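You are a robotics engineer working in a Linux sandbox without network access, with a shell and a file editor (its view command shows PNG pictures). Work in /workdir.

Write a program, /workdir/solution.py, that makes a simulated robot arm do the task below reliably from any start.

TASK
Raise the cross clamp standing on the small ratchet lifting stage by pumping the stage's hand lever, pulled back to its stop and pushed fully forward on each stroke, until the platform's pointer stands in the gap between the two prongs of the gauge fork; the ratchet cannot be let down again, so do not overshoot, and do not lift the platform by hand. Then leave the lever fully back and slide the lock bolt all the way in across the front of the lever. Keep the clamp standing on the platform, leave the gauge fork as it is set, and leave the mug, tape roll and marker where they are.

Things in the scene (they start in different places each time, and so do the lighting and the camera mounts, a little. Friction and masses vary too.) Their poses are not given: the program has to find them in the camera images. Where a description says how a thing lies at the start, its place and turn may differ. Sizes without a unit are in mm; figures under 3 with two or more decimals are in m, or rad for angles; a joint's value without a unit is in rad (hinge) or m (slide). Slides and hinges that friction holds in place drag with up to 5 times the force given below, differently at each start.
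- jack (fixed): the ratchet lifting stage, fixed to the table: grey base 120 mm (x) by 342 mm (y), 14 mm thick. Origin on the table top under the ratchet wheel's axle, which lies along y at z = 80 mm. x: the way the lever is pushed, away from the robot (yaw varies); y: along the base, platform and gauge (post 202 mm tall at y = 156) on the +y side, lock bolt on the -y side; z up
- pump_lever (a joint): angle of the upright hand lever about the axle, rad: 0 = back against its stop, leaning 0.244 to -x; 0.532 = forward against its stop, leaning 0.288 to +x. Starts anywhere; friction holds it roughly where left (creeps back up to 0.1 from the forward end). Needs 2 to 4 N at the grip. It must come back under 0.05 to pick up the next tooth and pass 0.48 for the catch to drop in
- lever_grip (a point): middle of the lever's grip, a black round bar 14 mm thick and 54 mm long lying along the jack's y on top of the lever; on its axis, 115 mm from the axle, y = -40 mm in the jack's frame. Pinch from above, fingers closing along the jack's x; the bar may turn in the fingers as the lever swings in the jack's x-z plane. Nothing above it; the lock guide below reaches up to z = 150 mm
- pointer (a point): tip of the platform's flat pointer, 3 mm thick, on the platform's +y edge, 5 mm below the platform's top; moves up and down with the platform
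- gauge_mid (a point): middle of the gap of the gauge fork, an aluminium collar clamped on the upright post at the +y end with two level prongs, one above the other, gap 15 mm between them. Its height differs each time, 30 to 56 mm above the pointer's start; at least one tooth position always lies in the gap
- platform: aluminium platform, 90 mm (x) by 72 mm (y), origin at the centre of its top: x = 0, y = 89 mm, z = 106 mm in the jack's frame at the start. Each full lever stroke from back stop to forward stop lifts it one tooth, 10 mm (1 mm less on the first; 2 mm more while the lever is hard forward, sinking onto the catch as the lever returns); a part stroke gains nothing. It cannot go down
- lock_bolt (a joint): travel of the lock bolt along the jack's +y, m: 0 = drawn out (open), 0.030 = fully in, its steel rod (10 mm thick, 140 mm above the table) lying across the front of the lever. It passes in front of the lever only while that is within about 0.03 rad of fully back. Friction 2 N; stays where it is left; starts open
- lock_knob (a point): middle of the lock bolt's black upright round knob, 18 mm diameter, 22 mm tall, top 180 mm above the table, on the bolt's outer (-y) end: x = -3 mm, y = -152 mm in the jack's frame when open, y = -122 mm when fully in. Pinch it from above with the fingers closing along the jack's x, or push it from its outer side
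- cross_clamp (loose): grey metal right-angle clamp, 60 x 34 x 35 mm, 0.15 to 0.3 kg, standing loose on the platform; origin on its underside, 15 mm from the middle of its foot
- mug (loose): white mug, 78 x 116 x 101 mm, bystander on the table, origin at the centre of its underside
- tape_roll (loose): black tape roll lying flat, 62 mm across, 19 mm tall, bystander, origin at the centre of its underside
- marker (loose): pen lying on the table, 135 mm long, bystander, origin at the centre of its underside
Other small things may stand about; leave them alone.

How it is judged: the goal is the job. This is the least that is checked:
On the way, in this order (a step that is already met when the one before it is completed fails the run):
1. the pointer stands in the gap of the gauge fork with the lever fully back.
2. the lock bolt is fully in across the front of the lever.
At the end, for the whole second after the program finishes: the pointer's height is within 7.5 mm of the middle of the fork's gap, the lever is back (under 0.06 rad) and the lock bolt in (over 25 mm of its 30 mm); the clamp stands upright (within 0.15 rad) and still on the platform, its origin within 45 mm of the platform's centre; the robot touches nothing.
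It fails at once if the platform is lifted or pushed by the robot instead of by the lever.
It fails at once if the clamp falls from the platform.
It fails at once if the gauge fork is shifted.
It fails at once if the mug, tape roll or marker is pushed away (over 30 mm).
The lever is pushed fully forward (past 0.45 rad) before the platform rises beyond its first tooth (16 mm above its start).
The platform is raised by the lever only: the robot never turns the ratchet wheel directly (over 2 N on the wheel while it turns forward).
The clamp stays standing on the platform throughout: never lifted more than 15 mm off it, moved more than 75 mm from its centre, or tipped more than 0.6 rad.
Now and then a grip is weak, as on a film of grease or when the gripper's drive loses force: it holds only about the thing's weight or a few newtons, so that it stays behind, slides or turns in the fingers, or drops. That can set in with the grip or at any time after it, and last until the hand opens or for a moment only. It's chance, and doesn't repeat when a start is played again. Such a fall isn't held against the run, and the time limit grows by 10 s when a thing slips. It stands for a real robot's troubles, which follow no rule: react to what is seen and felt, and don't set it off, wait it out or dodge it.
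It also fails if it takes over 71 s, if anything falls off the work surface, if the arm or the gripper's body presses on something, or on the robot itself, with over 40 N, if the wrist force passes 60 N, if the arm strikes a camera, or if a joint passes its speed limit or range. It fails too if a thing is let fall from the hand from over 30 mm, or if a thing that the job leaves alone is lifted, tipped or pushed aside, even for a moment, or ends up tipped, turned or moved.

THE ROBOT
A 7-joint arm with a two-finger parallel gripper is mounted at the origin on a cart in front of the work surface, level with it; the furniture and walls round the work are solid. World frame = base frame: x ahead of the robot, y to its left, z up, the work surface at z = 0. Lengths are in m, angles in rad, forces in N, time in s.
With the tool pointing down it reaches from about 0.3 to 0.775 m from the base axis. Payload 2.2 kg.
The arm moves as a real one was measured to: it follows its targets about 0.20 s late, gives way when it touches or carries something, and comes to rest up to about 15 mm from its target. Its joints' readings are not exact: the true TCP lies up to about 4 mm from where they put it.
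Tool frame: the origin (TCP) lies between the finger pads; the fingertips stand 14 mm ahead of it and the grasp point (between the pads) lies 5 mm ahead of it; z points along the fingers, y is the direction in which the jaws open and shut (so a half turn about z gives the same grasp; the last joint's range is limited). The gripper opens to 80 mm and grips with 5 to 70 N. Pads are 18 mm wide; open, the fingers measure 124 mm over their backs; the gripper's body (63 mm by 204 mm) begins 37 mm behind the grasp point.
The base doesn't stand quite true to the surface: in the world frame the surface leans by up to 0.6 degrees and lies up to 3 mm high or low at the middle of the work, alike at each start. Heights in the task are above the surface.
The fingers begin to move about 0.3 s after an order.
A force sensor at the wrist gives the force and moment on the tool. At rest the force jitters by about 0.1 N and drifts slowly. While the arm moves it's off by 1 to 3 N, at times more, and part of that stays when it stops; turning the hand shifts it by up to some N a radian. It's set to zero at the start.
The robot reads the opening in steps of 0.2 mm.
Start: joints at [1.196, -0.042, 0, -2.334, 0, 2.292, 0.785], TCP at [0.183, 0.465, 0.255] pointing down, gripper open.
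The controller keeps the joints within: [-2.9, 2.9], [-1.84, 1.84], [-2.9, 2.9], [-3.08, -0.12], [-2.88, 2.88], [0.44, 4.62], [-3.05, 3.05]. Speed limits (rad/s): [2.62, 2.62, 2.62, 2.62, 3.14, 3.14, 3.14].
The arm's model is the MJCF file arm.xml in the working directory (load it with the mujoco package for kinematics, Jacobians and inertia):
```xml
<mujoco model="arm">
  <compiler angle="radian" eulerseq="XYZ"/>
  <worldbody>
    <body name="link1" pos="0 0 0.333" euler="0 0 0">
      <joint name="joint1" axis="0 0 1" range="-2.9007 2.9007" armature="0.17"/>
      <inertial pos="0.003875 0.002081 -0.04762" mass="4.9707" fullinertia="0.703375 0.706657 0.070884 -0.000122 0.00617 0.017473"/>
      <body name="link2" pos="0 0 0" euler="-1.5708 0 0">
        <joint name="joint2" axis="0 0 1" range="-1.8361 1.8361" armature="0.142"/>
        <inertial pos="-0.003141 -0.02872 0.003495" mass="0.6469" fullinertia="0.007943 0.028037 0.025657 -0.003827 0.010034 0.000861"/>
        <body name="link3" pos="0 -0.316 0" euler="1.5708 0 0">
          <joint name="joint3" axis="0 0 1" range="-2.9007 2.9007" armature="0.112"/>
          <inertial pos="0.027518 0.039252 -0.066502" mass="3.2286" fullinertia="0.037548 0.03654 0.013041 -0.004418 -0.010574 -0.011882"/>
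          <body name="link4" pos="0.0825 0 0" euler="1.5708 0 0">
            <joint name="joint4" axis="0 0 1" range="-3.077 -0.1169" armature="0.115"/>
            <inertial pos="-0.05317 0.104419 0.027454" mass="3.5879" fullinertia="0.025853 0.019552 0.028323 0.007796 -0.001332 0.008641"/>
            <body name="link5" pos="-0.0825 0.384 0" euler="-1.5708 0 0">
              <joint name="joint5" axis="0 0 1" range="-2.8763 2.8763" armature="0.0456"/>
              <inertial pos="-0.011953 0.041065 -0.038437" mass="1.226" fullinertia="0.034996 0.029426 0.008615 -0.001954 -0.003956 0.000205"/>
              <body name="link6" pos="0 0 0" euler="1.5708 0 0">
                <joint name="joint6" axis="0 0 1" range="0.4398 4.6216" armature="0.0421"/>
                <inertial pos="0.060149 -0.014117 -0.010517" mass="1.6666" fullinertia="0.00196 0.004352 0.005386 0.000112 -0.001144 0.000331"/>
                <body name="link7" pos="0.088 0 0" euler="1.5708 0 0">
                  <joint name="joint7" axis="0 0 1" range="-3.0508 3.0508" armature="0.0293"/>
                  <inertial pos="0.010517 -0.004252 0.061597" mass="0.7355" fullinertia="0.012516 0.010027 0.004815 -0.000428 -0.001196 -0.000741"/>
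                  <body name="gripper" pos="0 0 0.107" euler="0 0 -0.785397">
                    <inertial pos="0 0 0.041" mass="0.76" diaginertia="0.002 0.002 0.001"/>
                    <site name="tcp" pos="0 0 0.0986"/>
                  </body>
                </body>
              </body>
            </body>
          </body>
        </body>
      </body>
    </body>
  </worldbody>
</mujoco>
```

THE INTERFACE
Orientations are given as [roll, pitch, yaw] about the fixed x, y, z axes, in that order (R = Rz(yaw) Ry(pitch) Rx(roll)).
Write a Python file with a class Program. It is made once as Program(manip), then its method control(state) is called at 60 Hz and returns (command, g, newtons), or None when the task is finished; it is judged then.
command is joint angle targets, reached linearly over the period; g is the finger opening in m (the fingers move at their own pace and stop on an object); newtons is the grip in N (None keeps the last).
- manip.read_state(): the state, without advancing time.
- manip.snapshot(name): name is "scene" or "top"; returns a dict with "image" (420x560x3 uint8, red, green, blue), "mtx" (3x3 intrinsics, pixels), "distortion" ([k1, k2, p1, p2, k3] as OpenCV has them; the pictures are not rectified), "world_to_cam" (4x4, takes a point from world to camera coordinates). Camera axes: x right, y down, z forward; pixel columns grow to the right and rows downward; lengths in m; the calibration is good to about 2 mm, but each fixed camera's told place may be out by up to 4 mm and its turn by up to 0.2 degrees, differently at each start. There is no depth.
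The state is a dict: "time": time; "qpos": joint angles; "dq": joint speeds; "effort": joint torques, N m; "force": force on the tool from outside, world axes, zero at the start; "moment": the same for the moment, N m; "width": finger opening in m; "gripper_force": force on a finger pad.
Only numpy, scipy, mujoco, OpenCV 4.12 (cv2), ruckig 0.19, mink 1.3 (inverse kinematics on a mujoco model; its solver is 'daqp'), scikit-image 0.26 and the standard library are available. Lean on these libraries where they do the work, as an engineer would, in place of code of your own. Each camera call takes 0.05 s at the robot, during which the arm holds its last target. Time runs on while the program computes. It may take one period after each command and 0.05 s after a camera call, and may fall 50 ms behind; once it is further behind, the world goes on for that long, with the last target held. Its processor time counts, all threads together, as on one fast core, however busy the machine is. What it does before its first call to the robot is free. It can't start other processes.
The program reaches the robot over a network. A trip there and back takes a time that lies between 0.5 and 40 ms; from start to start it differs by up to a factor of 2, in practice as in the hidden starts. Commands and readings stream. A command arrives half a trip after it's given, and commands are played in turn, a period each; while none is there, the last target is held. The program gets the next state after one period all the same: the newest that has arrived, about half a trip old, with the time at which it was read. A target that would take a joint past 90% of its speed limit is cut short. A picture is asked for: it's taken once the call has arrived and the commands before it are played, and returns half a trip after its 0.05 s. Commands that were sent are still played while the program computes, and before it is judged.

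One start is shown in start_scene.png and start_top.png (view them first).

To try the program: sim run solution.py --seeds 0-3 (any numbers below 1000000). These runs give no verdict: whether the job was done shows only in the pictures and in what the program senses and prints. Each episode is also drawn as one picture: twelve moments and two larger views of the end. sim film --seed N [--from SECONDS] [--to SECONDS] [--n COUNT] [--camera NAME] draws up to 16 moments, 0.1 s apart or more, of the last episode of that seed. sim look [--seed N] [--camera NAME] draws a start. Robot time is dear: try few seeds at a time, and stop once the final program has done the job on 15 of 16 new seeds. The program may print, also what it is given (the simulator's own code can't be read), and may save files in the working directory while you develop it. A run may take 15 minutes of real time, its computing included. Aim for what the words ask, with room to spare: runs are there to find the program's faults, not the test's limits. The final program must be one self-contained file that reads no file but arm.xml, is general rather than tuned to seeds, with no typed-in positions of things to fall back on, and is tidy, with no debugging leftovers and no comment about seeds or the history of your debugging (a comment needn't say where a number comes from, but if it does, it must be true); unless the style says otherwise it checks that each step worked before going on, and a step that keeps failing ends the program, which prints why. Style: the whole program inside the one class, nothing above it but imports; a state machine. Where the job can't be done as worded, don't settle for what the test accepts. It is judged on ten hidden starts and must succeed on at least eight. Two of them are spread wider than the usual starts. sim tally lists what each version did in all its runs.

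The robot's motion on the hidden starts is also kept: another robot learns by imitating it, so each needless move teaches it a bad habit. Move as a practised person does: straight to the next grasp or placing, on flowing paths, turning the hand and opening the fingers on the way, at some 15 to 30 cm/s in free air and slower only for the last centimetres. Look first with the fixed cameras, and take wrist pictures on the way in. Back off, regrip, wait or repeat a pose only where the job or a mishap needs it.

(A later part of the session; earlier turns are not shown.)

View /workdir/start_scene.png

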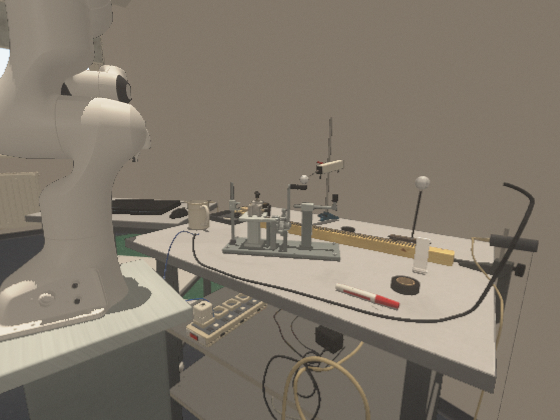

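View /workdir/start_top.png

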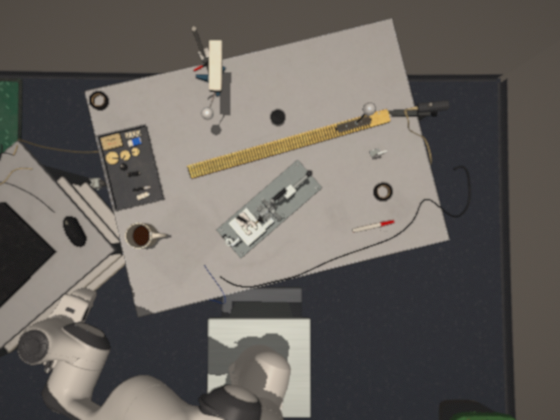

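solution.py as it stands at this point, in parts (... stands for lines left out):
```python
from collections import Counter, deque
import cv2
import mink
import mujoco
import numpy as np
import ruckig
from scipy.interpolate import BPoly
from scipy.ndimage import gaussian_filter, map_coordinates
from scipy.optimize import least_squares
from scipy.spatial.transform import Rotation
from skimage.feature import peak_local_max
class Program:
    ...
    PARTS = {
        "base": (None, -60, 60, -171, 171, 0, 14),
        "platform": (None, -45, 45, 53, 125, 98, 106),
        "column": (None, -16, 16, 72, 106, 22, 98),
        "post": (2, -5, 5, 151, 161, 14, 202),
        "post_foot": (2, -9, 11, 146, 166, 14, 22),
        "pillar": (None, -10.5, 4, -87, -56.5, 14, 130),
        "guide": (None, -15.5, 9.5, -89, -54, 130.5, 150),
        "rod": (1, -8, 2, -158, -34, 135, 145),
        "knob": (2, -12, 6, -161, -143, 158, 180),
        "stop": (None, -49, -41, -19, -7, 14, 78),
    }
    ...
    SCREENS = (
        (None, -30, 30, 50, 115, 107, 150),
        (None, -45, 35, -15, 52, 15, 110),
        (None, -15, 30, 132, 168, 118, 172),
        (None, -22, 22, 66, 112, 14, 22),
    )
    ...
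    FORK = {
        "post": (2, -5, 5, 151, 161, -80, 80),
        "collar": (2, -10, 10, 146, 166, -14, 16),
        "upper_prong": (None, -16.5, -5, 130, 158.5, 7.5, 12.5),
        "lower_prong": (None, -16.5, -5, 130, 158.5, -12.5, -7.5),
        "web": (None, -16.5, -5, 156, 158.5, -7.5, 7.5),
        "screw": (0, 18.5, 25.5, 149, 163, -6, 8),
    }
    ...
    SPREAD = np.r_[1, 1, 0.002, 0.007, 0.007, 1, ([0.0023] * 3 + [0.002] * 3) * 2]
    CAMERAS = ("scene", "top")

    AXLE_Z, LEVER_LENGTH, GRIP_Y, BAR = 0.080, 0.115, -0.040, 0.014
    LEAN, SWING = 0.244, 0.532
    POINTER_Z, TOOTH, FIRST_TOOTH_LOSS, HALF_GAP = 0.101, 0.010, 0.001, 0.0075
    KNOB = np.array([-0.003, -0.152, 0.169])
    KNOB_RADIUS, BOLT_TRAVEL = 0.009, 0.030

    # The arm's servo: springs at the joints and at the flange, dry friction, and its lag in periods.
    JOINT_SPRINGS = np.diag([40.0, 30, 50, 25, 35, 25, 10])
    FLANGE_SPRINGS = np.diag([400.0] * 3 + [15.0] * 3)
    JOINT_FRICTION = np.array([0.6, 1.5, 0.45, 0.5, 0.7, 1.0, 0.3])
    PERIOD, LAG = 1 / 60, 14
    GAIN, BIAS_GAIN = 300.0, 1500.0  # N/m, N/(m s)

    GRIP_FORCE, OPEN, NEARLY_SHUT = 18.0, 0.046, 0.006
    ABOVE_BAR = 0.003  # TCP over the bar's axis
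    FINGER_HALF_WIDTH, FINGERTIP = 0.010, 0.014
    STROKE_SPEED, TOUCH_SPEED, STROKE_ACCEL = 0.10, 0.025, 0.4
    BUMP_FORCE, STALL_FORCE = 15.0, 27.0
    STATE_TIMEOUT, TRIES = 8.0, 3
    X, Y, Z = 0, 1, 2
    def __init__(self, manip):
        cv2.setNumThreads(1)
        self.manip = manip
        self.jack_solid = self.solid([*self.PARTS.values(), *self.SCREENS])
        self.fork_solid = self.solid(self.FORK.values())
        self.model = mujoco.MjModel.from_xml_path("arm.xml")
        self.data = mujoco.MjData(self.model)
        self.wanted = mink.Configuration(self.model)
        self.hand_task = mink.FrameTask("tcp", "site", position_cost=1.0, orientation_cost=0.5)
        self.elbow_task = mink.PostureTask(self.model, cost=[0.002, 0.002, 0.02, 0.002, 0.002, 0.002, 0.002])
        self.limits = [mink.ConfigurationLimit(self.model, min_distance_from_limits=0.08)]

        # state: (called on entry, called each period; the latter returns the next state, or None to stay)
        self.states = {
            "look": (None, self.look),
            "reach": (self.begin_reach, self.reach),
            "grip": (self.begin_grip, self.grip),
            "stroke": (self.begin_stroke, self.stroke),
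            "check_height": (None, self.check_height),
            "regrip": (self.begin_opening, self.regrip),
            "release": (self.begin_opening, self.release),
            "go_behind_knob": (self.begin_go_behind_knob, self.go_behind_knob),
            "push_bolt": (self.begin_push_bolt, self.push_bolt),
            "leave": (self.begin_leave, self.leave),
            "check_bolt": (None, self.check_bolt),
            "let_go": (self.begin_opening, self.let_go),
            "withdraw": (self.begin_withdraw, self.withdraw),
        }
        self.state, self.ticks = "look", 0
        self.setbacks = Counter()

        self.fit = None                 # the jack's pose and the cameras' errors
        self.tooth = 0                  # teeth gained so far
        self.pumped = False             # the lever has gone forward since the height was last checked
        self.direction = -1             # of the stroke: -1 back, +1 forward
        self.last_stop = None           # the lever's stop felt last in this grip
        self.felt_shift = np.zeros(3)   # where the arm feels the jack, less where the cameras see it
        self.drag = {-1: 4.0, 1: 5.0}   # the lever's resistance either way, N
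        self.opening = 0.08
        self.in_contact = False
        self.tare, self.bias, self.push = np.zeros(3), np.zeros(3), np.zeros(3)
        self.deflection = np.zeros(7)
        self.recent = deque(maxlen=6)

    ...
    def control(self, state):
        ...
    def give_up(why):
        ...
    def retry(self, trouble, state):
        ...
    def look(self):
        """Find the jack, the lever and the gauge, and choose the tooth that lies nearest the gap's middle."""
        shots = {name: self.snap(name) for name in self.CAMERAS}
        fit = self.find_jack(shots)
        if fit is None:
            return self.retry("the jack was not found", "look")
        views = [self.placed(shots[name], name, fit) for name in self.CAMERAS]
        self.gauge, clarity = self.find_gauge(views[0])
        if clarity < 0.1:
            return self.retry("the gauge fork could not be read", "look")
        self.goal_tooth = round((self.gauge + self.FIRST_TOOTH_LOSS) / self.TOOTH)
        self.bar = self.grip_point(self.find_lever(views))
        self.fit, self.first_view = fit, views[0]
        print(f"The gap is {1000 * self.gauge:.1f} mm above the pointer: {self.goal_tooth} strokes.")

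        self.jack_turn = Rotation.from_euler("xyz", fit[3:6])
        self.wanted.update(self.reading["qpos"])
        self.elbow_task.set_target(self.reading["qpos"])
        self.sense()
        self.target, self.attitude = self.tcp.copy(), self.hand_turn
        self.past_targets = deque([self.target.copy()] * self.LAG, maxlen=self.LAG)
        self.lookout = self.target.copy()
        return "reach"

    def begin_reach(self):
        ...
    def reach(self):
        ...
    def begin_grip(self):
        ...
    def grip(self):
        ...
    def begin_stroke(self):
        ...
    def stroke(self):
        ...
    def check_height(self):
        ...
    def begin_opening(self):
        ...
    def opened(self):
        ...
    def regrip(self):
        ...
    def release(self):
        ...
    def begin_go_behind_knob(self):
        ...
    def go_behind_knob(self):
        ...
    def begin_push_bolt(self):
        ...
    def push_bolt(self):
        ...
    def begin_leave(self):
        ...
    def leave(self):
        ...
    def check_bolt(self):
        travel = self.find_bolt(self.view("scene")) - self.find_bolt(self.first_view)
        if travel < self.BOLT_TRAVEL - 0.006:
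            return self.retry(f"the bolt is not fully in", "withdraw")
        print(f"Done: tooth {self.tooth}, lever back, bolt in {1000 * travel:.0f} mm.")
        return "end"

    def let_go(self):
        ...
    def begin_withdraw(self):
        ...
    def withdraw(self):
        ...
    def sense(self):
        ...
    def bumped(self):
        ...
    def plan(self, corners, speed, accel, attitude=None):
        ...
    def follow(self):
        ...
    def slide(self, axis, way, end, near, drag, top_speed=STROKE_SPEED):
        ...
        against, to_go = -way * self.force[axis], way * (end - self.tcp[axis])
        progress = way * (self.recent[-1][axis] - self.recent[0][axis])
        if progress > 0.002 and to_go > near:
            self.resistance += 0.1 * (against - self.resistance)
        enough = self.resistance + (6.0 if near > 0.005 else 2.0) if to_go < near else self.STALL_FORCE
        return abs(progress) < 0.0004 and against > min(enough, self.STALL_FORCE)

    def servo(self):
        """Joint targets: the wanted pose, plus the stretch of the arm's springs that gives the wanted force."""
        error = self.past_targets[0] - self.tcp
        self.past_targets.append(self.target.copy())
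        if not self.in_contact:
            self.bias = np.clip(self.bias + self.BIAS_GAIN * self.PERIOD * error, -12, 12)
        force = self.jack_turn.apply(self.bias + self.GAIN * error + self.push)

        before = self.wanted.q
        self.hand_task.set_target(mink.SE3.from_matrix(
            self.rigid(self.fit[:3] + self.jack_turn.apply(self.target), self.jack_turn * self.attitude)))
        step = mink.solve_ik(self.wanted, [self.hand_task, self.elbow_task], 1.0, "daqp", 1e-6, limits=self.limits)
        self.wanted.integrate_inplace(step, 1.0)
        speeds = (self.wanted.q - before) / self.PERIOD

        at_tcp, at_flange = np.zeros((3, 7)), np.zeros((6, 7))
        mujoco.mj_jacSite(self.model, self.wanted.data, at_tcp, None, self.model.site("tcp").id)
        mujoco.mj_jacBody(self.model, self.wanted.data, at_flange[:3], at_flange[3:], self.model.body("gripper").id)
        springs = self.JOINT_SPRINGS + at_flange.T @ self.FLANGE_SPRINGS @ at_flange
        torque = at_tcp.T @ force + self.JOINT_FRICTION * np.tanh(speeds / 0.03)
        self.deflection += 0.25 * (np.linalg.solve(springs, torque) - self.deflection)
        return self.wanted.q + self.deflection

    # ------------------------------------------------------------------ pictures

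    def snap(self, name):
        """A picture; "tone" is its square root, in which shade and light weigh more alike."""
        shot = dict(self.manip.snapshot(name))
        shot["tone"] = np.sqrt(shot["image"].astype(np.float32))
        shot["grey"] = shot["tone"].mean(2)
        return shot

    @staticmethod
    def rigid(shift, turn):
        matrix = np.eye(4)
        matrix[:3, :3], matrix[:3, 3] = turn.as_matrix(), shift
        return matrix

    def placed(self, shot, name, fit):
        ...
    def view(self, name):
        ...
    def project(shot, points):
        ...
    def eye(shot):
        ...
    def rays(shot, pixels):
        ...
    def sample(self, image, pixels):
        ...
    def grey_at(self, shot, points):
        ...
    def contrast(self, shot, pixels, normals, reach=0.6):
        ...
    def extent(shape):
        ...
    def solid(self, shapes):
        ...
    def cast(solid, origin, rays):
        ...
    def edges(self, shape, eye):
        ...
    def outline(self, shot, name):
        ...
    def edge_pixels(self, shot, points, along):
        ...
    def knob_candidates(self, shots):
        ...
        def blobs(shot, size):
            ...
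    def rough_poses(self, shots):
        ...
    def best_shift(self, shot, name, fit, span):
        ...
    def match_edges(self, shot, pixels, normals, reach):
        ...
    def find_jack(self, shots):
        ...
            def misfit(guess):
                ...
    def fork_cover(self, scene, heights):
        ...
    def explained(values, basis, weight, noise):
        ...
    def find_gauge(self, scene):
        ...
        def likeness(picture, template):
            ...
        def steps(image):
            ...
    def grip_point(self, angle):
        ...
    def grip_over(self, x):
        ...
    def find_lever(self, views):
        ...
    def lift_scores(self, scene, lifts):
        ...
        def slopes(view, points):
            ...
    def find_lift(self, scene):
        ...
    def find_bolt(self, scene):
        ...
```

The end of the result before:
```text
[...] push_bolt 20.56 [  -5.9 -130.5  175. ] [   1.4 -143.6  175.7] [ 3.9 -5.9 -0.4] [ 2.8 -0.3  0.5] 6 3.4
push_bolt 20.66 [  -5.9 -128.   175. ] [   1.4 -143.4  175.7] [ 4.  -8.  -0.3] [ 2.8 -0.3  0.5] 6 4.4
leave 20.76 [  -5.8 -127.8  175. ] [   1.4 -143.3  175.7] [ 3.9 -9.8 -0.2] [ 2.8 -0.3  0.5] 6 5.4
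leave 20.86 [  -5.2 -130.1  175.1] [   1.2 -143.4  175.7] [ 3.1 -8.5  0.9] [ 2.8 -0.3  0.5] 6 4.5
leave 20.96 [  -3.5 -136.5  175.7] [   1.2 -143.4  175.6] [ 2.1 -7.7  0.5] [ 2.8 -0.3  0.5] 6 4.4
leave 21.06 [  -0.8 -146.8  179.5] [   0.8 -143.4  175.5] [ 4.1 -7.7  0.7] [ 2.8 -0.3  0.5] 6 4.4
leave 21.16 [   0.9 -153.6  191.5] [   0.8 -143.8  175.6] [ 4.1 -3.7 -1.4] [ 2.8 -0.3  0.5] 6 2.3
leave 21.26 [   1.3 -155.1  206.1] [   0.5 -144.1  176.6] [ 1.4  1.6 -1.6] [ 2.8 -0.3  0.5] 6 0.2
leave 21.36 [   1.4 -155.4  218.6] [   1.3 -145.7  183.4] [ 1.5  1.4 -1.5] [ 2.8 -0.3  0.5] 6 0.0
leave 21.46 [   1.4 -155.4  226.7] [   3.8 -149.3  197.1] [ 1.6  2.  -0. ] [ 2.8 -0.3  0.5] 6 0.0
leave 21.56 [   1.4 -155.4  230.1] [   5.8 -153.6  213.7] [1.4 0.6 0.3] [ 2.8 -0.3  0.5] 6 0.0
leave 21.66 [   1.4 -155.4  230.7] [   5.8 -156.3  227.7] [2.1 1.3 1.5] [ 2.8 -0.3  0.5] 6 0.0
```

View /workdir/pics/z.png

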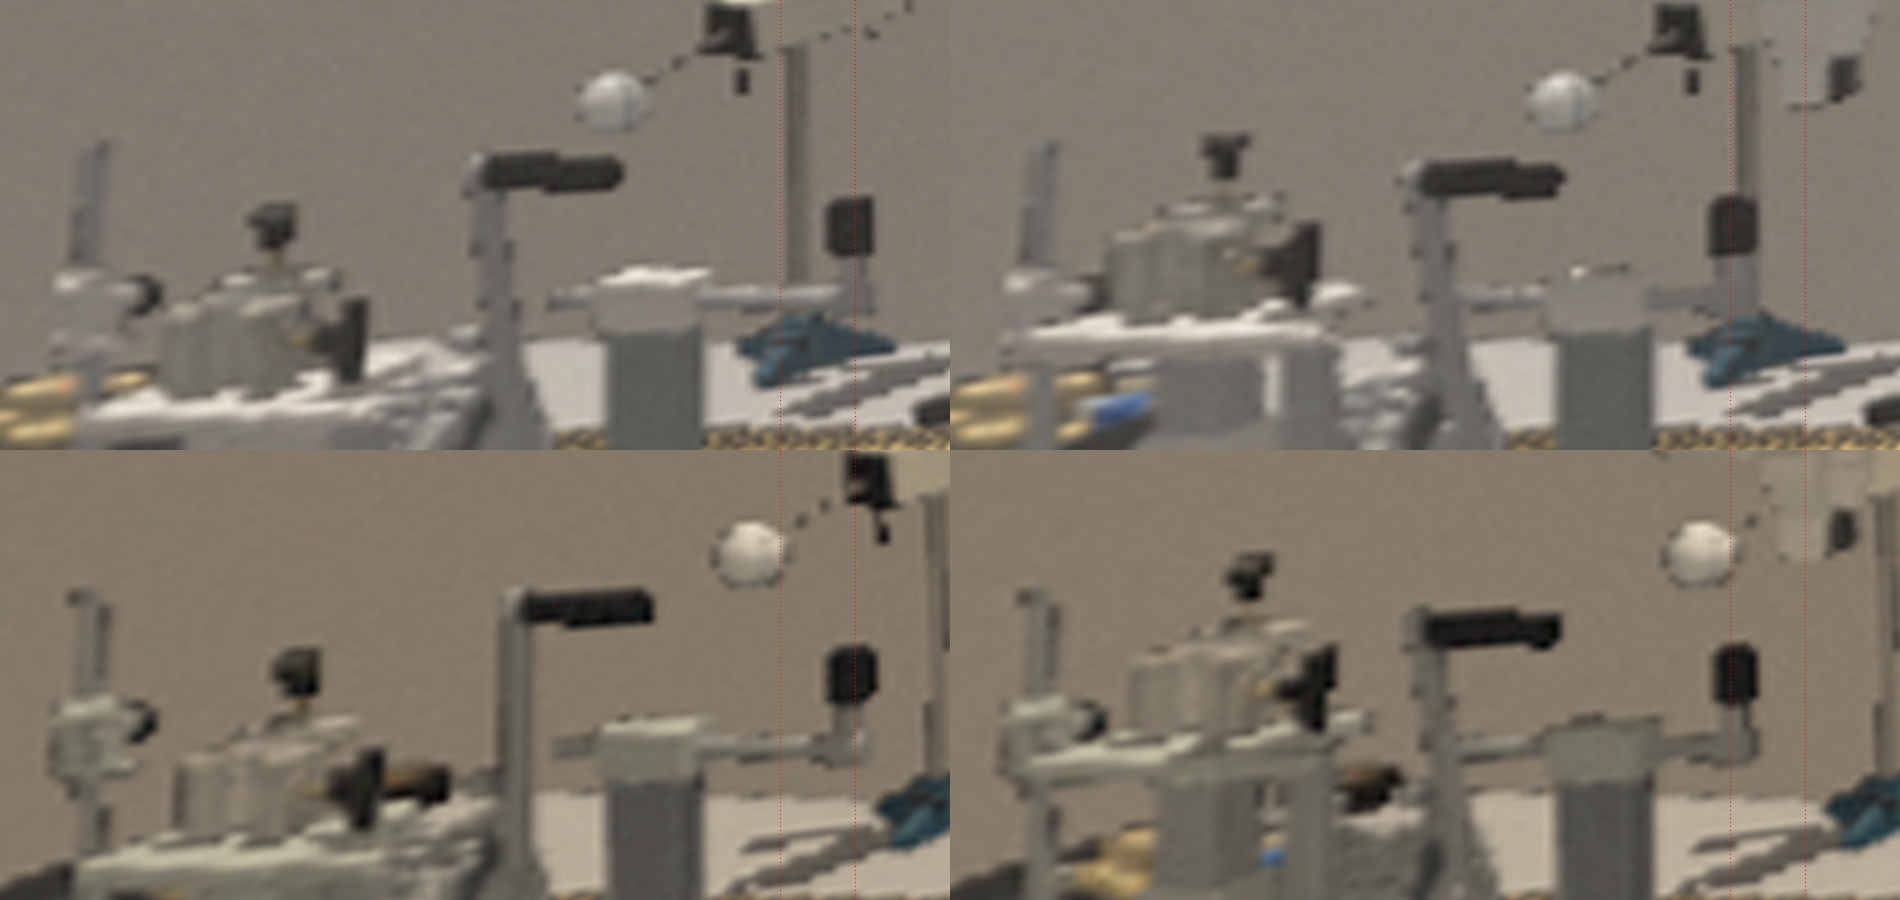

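```bash
cd /workdir; export OMP_NUM_THREADS=1 OPENBLAS_NUM_THREADS=1
cat > dev/t3.py <<'E'
import pickle,sys,numpy as np
sys.path.insert(0,'.');from solution import Program as Pg
R=[]
for i in range(64):
    d=pickle.load(open(f'data/s{i}.pkl','rb'))
    p=Pg(type('M',(),{'snapshot':lambda s,n:d[n]})());shots={n:p.snap(n) for n in p.CAMERAS};fit=p.find_jack(shots);v=[p.placed(shots[n],n,fit) for n in p.CAMERAS]
    tr=np.arange(-.006,.01,.00025);pts=p.KNOB+[0,0,.004]+np.outer(tr,[0,1,0])[:,None]+np.mgrid[-.004:.004:3j,-.007:.007:7j,0:0:1j].reshape(3,-1).T
    R.append([p.find_bolt(v[0]),tr[p.grey_at(v[1],pts).mean(1).argmin()]])
R=np.array(R)*1000;print(R.mean(0),R.std(0),np.corrcoef(R.T)[0,1],R[:2])
E
python dev/t3.py
cat > dev/armsim.py <<'E'
import pickle,sys,numpy as np,mujoco
from collections import deque
class Arm:
    def __init__(s,q,off,fr,delay):
        s.m=mujoco.MjModel.from_xml_path('arm.xml');s.m.opt.timestep=1/600;s.m.dof_frictionloss[:]=fr;s.m.dof_solimp[:,:2]=.99,.999;s.m.opt.gravity[:]=0;s.d=mujoco.MjData(s.m);s.d.qpos[:]=q;s.off=off;s.buf=deque([q.copy()]*int(delay*600));s.last=q.copy();s.J=np.zeros((6,7));mujoco.mj_forward(s.m,s.d)
    def step(s,c,ext=None):
        for k in range(10):
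            s.buf.append(s.last+(c-s.last)*(k+1)/10);t=s.buf.popleft();J=s.J;mujoco.mj_jacBody(s.m,s.d,J[:3],J[3:],s.m.nbody-1)
            K=np.diag([40,30,50,25,35,25,10])+J.T@np.diag([400]*3+[15]*3)@J;D=np.diag([4.6,7.6,5.8,5.8,3.4,2.2,1.15])+J.T@np.diag([35]*3+[1.9]*3)@J
            s.d.qfrc_applied[:]=K@(t-s.d.qpos)-D@s.d.qvel+s.off+s.d.qfrc_bias;mujoco.mj_step(s.m,s.d)
        s.last=c.copy();return s.d.qpos.copy()
if __name__=='__main__':
    from scipy.optimize import least_squares
    np.set_printoptions(suppress=True,precision=3,linewidth=200)
    for sd in sys.argv[1:]:
        log,fit,_=pickle.load(open(f'data/r{sd}.pkl','rb'))
        segs=[[l for l in log if l['tag']=='reach'],[l for l in log if l['tag']=='go_behind_knob']]
        def f(x):
            r=[]
            for L in segs:
                a=Arm(L[0]['qpos'],x[:7],abs(x[7:14]),.12);a.buf=deque([L[0]['cmd']]*72);a.last=L[0]['cmd']
                r.append((np.array([a.step(l['cmd']) for l in L[:-1]])-[l['qpos'] for l in L[1:]]).ravel())
            return np.r_[np.concatenate(r),x[:7]*.002]
        s=least_squares(f,np.r_[np.zeros(7),.6,1.5,.45,.5,.7,1,.3],diff_step=None,max_nfev=12,x_scale=.3,jac=lambda x:np.array([(f(x+e*.03)-f(x-e*.03))/.06 for e in np.eye(14)]).T);print(s.x[:7],s.x[7:],np.std(s.fun))
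E
time python dev/armsim.py 0 1
```

```text
[0.796875   3.10546875] [1.41067014 1.54540946] 0.6468139818762011 [[2.   3.75]
 [2.   4.75]]
[-0.337  0.683 -0.819 -0.206  0.037  0.011  0.215] [0.05  0.694 0.378 0.656 0.7   0.503 0.059] 0.0032283468877480222
[-0.324  0.7   -0.816 -0.183 -0.06   0.021  0.215] [0.066 0.739 0.38  0.69  0.7   0.507 0.041] 0.0032249072911643972

real	0m37.919s
user	0m37.619s
sys	0m0.128s
```

```bash
cd /workdir; export OMP_NUM_THREADS=1 OPENBLAS_NUM_THREADS=1
python - <<'E'
s=open('solution.py').read()
def rep(a,b):
    global s
    assert s.count(a)==1,a
    s=s.replace(a,b)
rep('''    # The arm's servo: springs at the joints and at the flange, dry friction, and its lag in periods.''','''    # The arm's servo: springs and dampers at the joints and at the flange, and dry friction.''')
rep('''    JOINT_FRICTION = np.array([0.6, 1.5, 0.45, 0.5, 0.7, 1.0, 0.3])
    PERIOD, LAG = 1 / 60, 14
''','''    JOINT_DAMPERS = np.diag([4.6, 7.6, 5.8, 5.8, 3.4, 2.2, 1.2])
    FLANGE_DAMPERS = np.diag([35.0] * 3 + [1.9] * 3)
    JOINT_FRICTION = np.array([0.5, 0.7, 0.4, 0.6, 0.7, 0.5, 0.3])
    PERIOD = 1 / 60
    LAG = 10                         # periods from a target to the reading that shows it
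''')
a=s.index('    def servo(');b=s.index('    # ------------------------------------------------------------------ pictures')
s=s[:a]+'''    def servo(self):
        """Joint targets: the wanted pose, plus the stretch of the arm's springs that moves it and gives the push."""
        error = self.past_targets[0] - self.tcp
        velocity = (self.past_targets[1] - self.past_targets[0]) / self.PERIOD
        self.past_targets.append(self.target.copy())
        if not self.in_contact:
            # Error along the path is mostly lateness, not a steady pull to be made up for.
            steady = error - velocity * (velocity @ error) / (velocity @ velocity + 0.05 ** 2)
            self.bias = np.clip(self.bias + self.BIAS_GAIN * self.PERIOD * steady, -12, 12)
        force = self.jack_turn.apply(self.bias + self.GAIN * error + self.push)

        before = self.wanted.q
        self.hand_task.set_target(mink.SE3.from_matrix(
            self.rigid(self.fit[:3] + self.jack_turn.apply(self.target), self.jack_turn * self.attitude)))
        step = mink.solve_ik(self.wanted, [self.hand_task, self.elbow_task], 1.0, "daqp", 1e-6, limits=self.limits)
        self.wanted.integrate_inplace(step, 1.0)
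        speeds = (self.wanted.q - before) / self.PERIOD
        speeding_up = 0.5 * (speeds - self.joint_speeds)
        self.joint_speeds += speeding_up

        data, at_tcp, at_flange, inertial = self.wanted.data, np.zeros((3, 7)), np.zeros((6, 7)), np.zeros(7)
        mujoco.mj_jacSite(self.model, data, at_tcp, None, self.model.site("tcp").id)
        mujoco.mj_jacBody(self.model, data, at_flange[:3], at_flange[3:], self.model.body("gripper").id)
        mujoco.mj_makeM(self.model, data)
        mujoco.mj_mulM(self.model, data, inertial, speeding_up / self.PERIOD)
        springs = self.JOINT_SPRINGS + at_flange.T @ self.FLANGE_SPRINGS @ at_flange
        dampers = self.JOINT_DAMPERS + at_flange.T @ self.FLANGE_DAMPERS @ at_flange
        torque = inertial + dampers @ speeds + self.JOINT_FRICTION * np.tanh(speeds / 0.03) + at_tcp.T @ force
        command = self.wanted.q + np.linalg.solve(springs, torque)
        self.command += 0.3 * (command - self.command)
        return self.command.copy()

'''+s[b:]
rep("self.deflection = np.zeros(7)","self.joint_speeds = np.zeros(7)")
rep('''        self.elbow_task.set_target(''','''        self.command = self.wanted.q
        self.elbow_task.set_target(''')
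rep('''self.find_bolt(self.view("scene")) - self.find_bolt(self.first_view)''','''self.find_bolt(self.view("scene"))''')
rep('f"the bolt is not','"the bolt is not')
open('solution.py','w').write(s)
E
cat > dev/off.py <<'E'
import sys;sys.path[:0]=['dev','.']
from armsim import *
from solution import Program as Pg
import io,contextlib
np.set_printoptions(suppress=True,precision=1,linewidth=200)
def run(sd,verbose=False,**kw):
    rng=np.random.default_rng(sd);d=pickle.load(open(f'data/s{sd}.pkl','rb'));P=type('P',(Pg,),kw);p=P(type('M',(),{'snapshot':lambda s,n:d[n]})())
    q=np.array([1.196,-.042,0,-2.334,0,2.292,.785]);a=Arm(q,np.array([-.1,.7,-.8,-.2,0,0,.1])+rng.normal(size=7)*.15,np.array([.5,.7,.4,.65,.7,.5,.3])*rng.uniform(.7,1.4,7),rng.uniform(.105,.145))
    st=lambda:dict(time=0,qpos=q,force=np.zeros(3),width=.046,gripper_force=0);E=[];C=[]
    def tick(n):
        nonlocal q
        with contextlib.redirect_stdout(io.StringIO()):c=p.control(st())[0]
        q=a.step(c);C.append(c)
        if verbose and n%6==0:print(p.state,p.target*1000,p.tcp*1000,p.bias)
    n=0
    while p.state!='grip':tick(n);n+=1
    e=[]
    for k in range(40):tick(k);e.append(p.tcp-p.target)
    out=[n/60,*(np.abs(e[12:]).max(0)*1000),np.array(e)[:,2].min()*1000]
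    p.state='go_behind_knob';p.ticks=0;p.begin_go_behind_knob();n=0;clr=1
    while p.state=='go_behind_knob':
        tick(n);n+=1;clr=min(clr,max(abs(p.tcp[1]+.152)-.019,p.tcp[2]-.014-.18))
    e=[]
    for k in range(30):tick(k);e.append(p.tcp-p.target)
    out+=[n/60,clr*1000,*(np.abs(e[10:]).max(0)[[0,2]]*1000),np.abs(np.diff(C,2,axis=0)).max()*3600]
    return out
if __name__=='__main__':
  run(0,True)
  for kw in ({},dict(LAG=11),dict(LAG=12),dict(LAG=11,BIAS_GAIN=900),dict(LAG=11,GAIN=150,BIAS_GAIN=1000),dict(LAG=12,GAIN=150,BIAS_GAIN=1000)):
    R=np.array([run(sd,**kw) for sd in range(6)]);print(kw,R.mean(0),R.max(0))
E
python dev/off.py
```

```text
reach [-207.7  561.2  254.9] [-207.7  561.2  254.9] [0. 0. 0.]
reach [-207.6  560.9  254.9] [-207.6  561.1  254.9] [-0.  0.  0.]
reach [-206.9  558.7  255.1] [-207.4  561.   254.9] [-0.  0.  0.]
reach [-205.1  552.9  255.6] [-207.2  560.8  254.8] [-0.1  0.   0. ]
reach [-202.2  543.4  256.4] [-206.4  559.3  254.5] [-0.1 -0.1  0.1]
reach [-198.1  530.1  257.5] [-204.6  553.8  254.1] [-0.2 -0.2  0.2]
reach [-192.8  512.9  258.9] [-201.3  543.5  254.3] [-0.3 -0.3  0.5]
reach [-186.3  492.   260.7] [-196.5  528.9  255.6] [-0.5 -0.4  0.8]
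reach [-178.8  467.5  262.7] [-190.4  510.5  257.6] [-0.7 -0.5  1.1]
reach [-170.6  441.2  264.8] [-183.4  488.8  260.1] [-0.9 -0.6  1.3]
reach [-162.4  414.5  266.8] [-175.9  463.8  262.6] [-1.1 -0.7  1.4]
reach [-154.2  387.8  268.8] [-168.3  436.9  264.9] [-1.3 -0.8  1.4]
reach [-145.9  361.1  270.6] [-160.5  409.8  266.9] [-1.4 -0.8  1.4]
reach [-137.7  334.4  272.2] [-152.5  382.8  268.7] [-1.4 -0.8  1.5]
reach [-129.4  307.7  273.7] [-144.2  356.   270.4] [-1.4 -0.8  1.6]
reach [-121.2  280.9  275. ] [-135.8  329.1  272.1] [-1.5 -0.9  1.6]
reach [-112.9  254.2  276. ] [-127.2  302.3  273.7] [-1.5 -0.9  1.7]
reach [-104.7  227.5  276.6] [-118.6  275.5  275.1] [-1.6 -0.9  1.7]
reach [-96.4 200.7 277. ] [-111.1  248.4  275.4] [-1.7 -1.   1.8]
reach [-88.2 174.  276.8] [-103.8  221.3  275.8] [-1.6 -1.   1.9]
reach [-79.9 147.2 276.1] [-96.1 194.5 276.3] [-1.4 -0.9  2.1]
reach [-71.7 120.5 274.8] [-87.9 167.7 276.8] [-1.2 -0.9  2.1]
reach [-63.4  93.8 272.5] [-79.6 140.9 276.9] [-1.  -0.8  2. ]
reach [-55.3  67.3 269. ] [-71.  114.2 276.1] [-0.8 -0.7  1.8]
reach [-47.1  41.  263.9] [-62.5  87.5 273.7] [-0.6 -0.7  1.5]
reach [-39.4  15.9 256.6] [-54.2  60.9 269.6] [-0.5 -0.6  1.2]
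reach [-32.7  -5.8 246.9] [-46.2  34.6 263.4] [-0.4 -0.6  1.1]
reach [-27.6 -22.3 235.3] [-38.7   9.7 255. ] [-0.2 -0.5  1. ]
reach [-24.4 -32.8 222.6] [-32.1 -11.6 244.4] [-0.1 -0.4  0.9]
reach [-22.8 -37.9 211. ] [-27.1 -27.2 232.2] [ 0.1 -0.3  0.8]
reach [-22.3 -39.6 202.3] [-23.9 -36.4 219.4] [ 0.1 -0.1  0.7]
reach [-22.2 -40.  197.5] [-22.4 -40.  207.9] [0.1 0.1 0.6]
reach [-22.1 -40.  196. ] [-21.4 -40.6 200.1] [0.  0.3 0.6]
grip [-22.1 -40.  195.8] [-20.9 -40.8 196.2] [-0.1  0.4  0.6]
grip [-22.1 -40.  195.8] [-20.9 -40.8 195.5] [-0.3  0.5  0.7]
grip [-22.1 -40.  195.8] [-20.9 -40.8 195.5] [-0.5  0.6  0.7]
grip [-22.1 -40.  195.8] [-20.9 -40.8 195.5] [-0.7  0.8  0.8]
grip [-22.1 -40.  195.8] [-20.9 -40.8 195.5] [-0.9  0.9  0.9]
grip [-22.1 -40.  195.8] [-20.9 -40.8 195.5] [-1.   1.   0.9]
grip [-22.1 -40.  195.8] [-20.9 -40.8 195.5] [-1.2  1.1  1. ]
go_behind_knob [-22.1 -40.  195.8] [-20.9 -40.8 195.5] [-1.4  1.2  1. ]
go_behind_knob [-22.1 -40.3 196.2] [-21.  -40.8 195.4] [-1.5  1.3  1.1]
go_behind_knob [-22.1 -42.2 197.9] [-21.1 -40.7 195.3] [-1.7  1.4  1.1]
go_behind_knob [-21.9 -46.9 201.3] [-21.2 -40.7 195.2] [-1.8  1.5  1.3]
go_behind_knob [-21.2 -55.  205.8] [-21.7 -41.9 195.8] [-1.9  1.5  1.5]
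go_behind_knob [-19.9 -66.9 210.4] [-22.8 -46.5 198.4] [-1.9  1.5  1.9]
go_behind_knob [-17.9 -82.6 214.5] [-22.7 -55.6 203.4] [-1.7  1.6  2.3]
go_behind_knob [ -15.4 -101.1  217.7] [-21.5 -69.  210.5] [-1.5  1.6  2.5]
go_behind_knob [ -12.5 -120.8  219.3] [-19.2 -86.  217.3] [-1.2  1.6  2.4]
go_behind_knob [  -9.6 -140.6  219.3] [ -16.2 -105.2  221.9] [-1.   1.5  1.9]
go_behind_knob [  -6.8 -159.8  216.9] [ -13.2 -124.7  223.2] [-0.8  1.5  1.3]
go_behind_knob [  -4.5 -176.2  210.4] [ -10.3 -143.9  221.1] [-0.6  1.5  0.9]
go_behind_knob [  -3.3 -184.6  198.9] [  -7.6 -162.6  216. ] [-0.4  1.5  0.8]
go_behind_knob [  -3.  -185.4  187.9] [  -5.8 -178.2  207.1] [-0.2  1.4  1. ]
go_behind_knob [  -3.  -184.3  180.3] [  -4.9 -185.9  194.8] [0.1 1.4 1. ]
go_behind_knob [  -3.  -183.3  176.3] [  -3.7 -186.1  184.2] [0.3 1.5 1. ]
go_behind_knob [  -3.  -183.   175.1] [  -2.4 -184.5  178.4] [0.2 1.6 1.1]
push_bolt [  -3.  -182.9  175. ] [  -1.7 -183.4  176.1] [0.1 1.7 1.1]
push_bolt [  -3.  -179.9  175. ] [  -1.6 -183.1  176. ] [0.1 1.7 1.1]
push_bolt [  -3. -174.  175.] [  -1.6 -182.8  175.8] [0.1 1.7 1.1]
push_bolt [  -3. -168.  175.] [  -2.3 -178.1  174.3] [0.1 1.7 1.1]
push_bolt [  -3. -162.  175.] [  -2.4 -169.9  173.2] [0.1 1.7 1.1]
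{} [ 3.4  1.1  0.6  0.8 -0.6  1.7 11.1  1.5  1.8 26.3] [ 3.8  1.7  1.4  1.6  0.4  1.7 11.5  2.9  2.5 44.3]
{'LAG': 11} [ 3.4  0.8  0.5  1.   0.3  1.7 11.   1.4  2.1 26.3] [ 3.8  1.4  1.   2.2  1.1  1.7 11.4  2.8  2.9 44.4]
{'LAG': 12} [ 3.4  0.9  0.6  2.3  0.3  1.7 10.9  1.2  2.8 26.3] [ 3.8  1.2  0.8  3.6  0.8  1.7 11.6  2.6  3.4 44.4]
{'LAG': 11, 'BIAS_GAIN': 900} [ 3.4  0.5  0.5  0.9  0.7  1.7 11.2  1.   1.8 26.4] [ 3.8  0.9  1.2  1.9  1.3  1.7 11.6  1.8  2.6 44.4]
{'LAG': 11, 'GAIN': 150, 'BIAS_GAIN': 1000} [ 3.4  0.4  0.5  0.9  0.8  1.7 11.3  1.3  1.4 26.4] [ 3.8  0.9  1.4  1.7  1.5  1.7 11.7  2.   2.1 44.4]
{'LAG': 12, 'GAIN': 150, 'BIAS_GAIN': 1000} [ 3.4  0.4  0.5  1.7  1.5  1.7 11.2  1.2  2.  26.4] [ 3.8  0.8  0.9  2.6  1.9  1.7 11.5  1.8  2.2 44.4]
```

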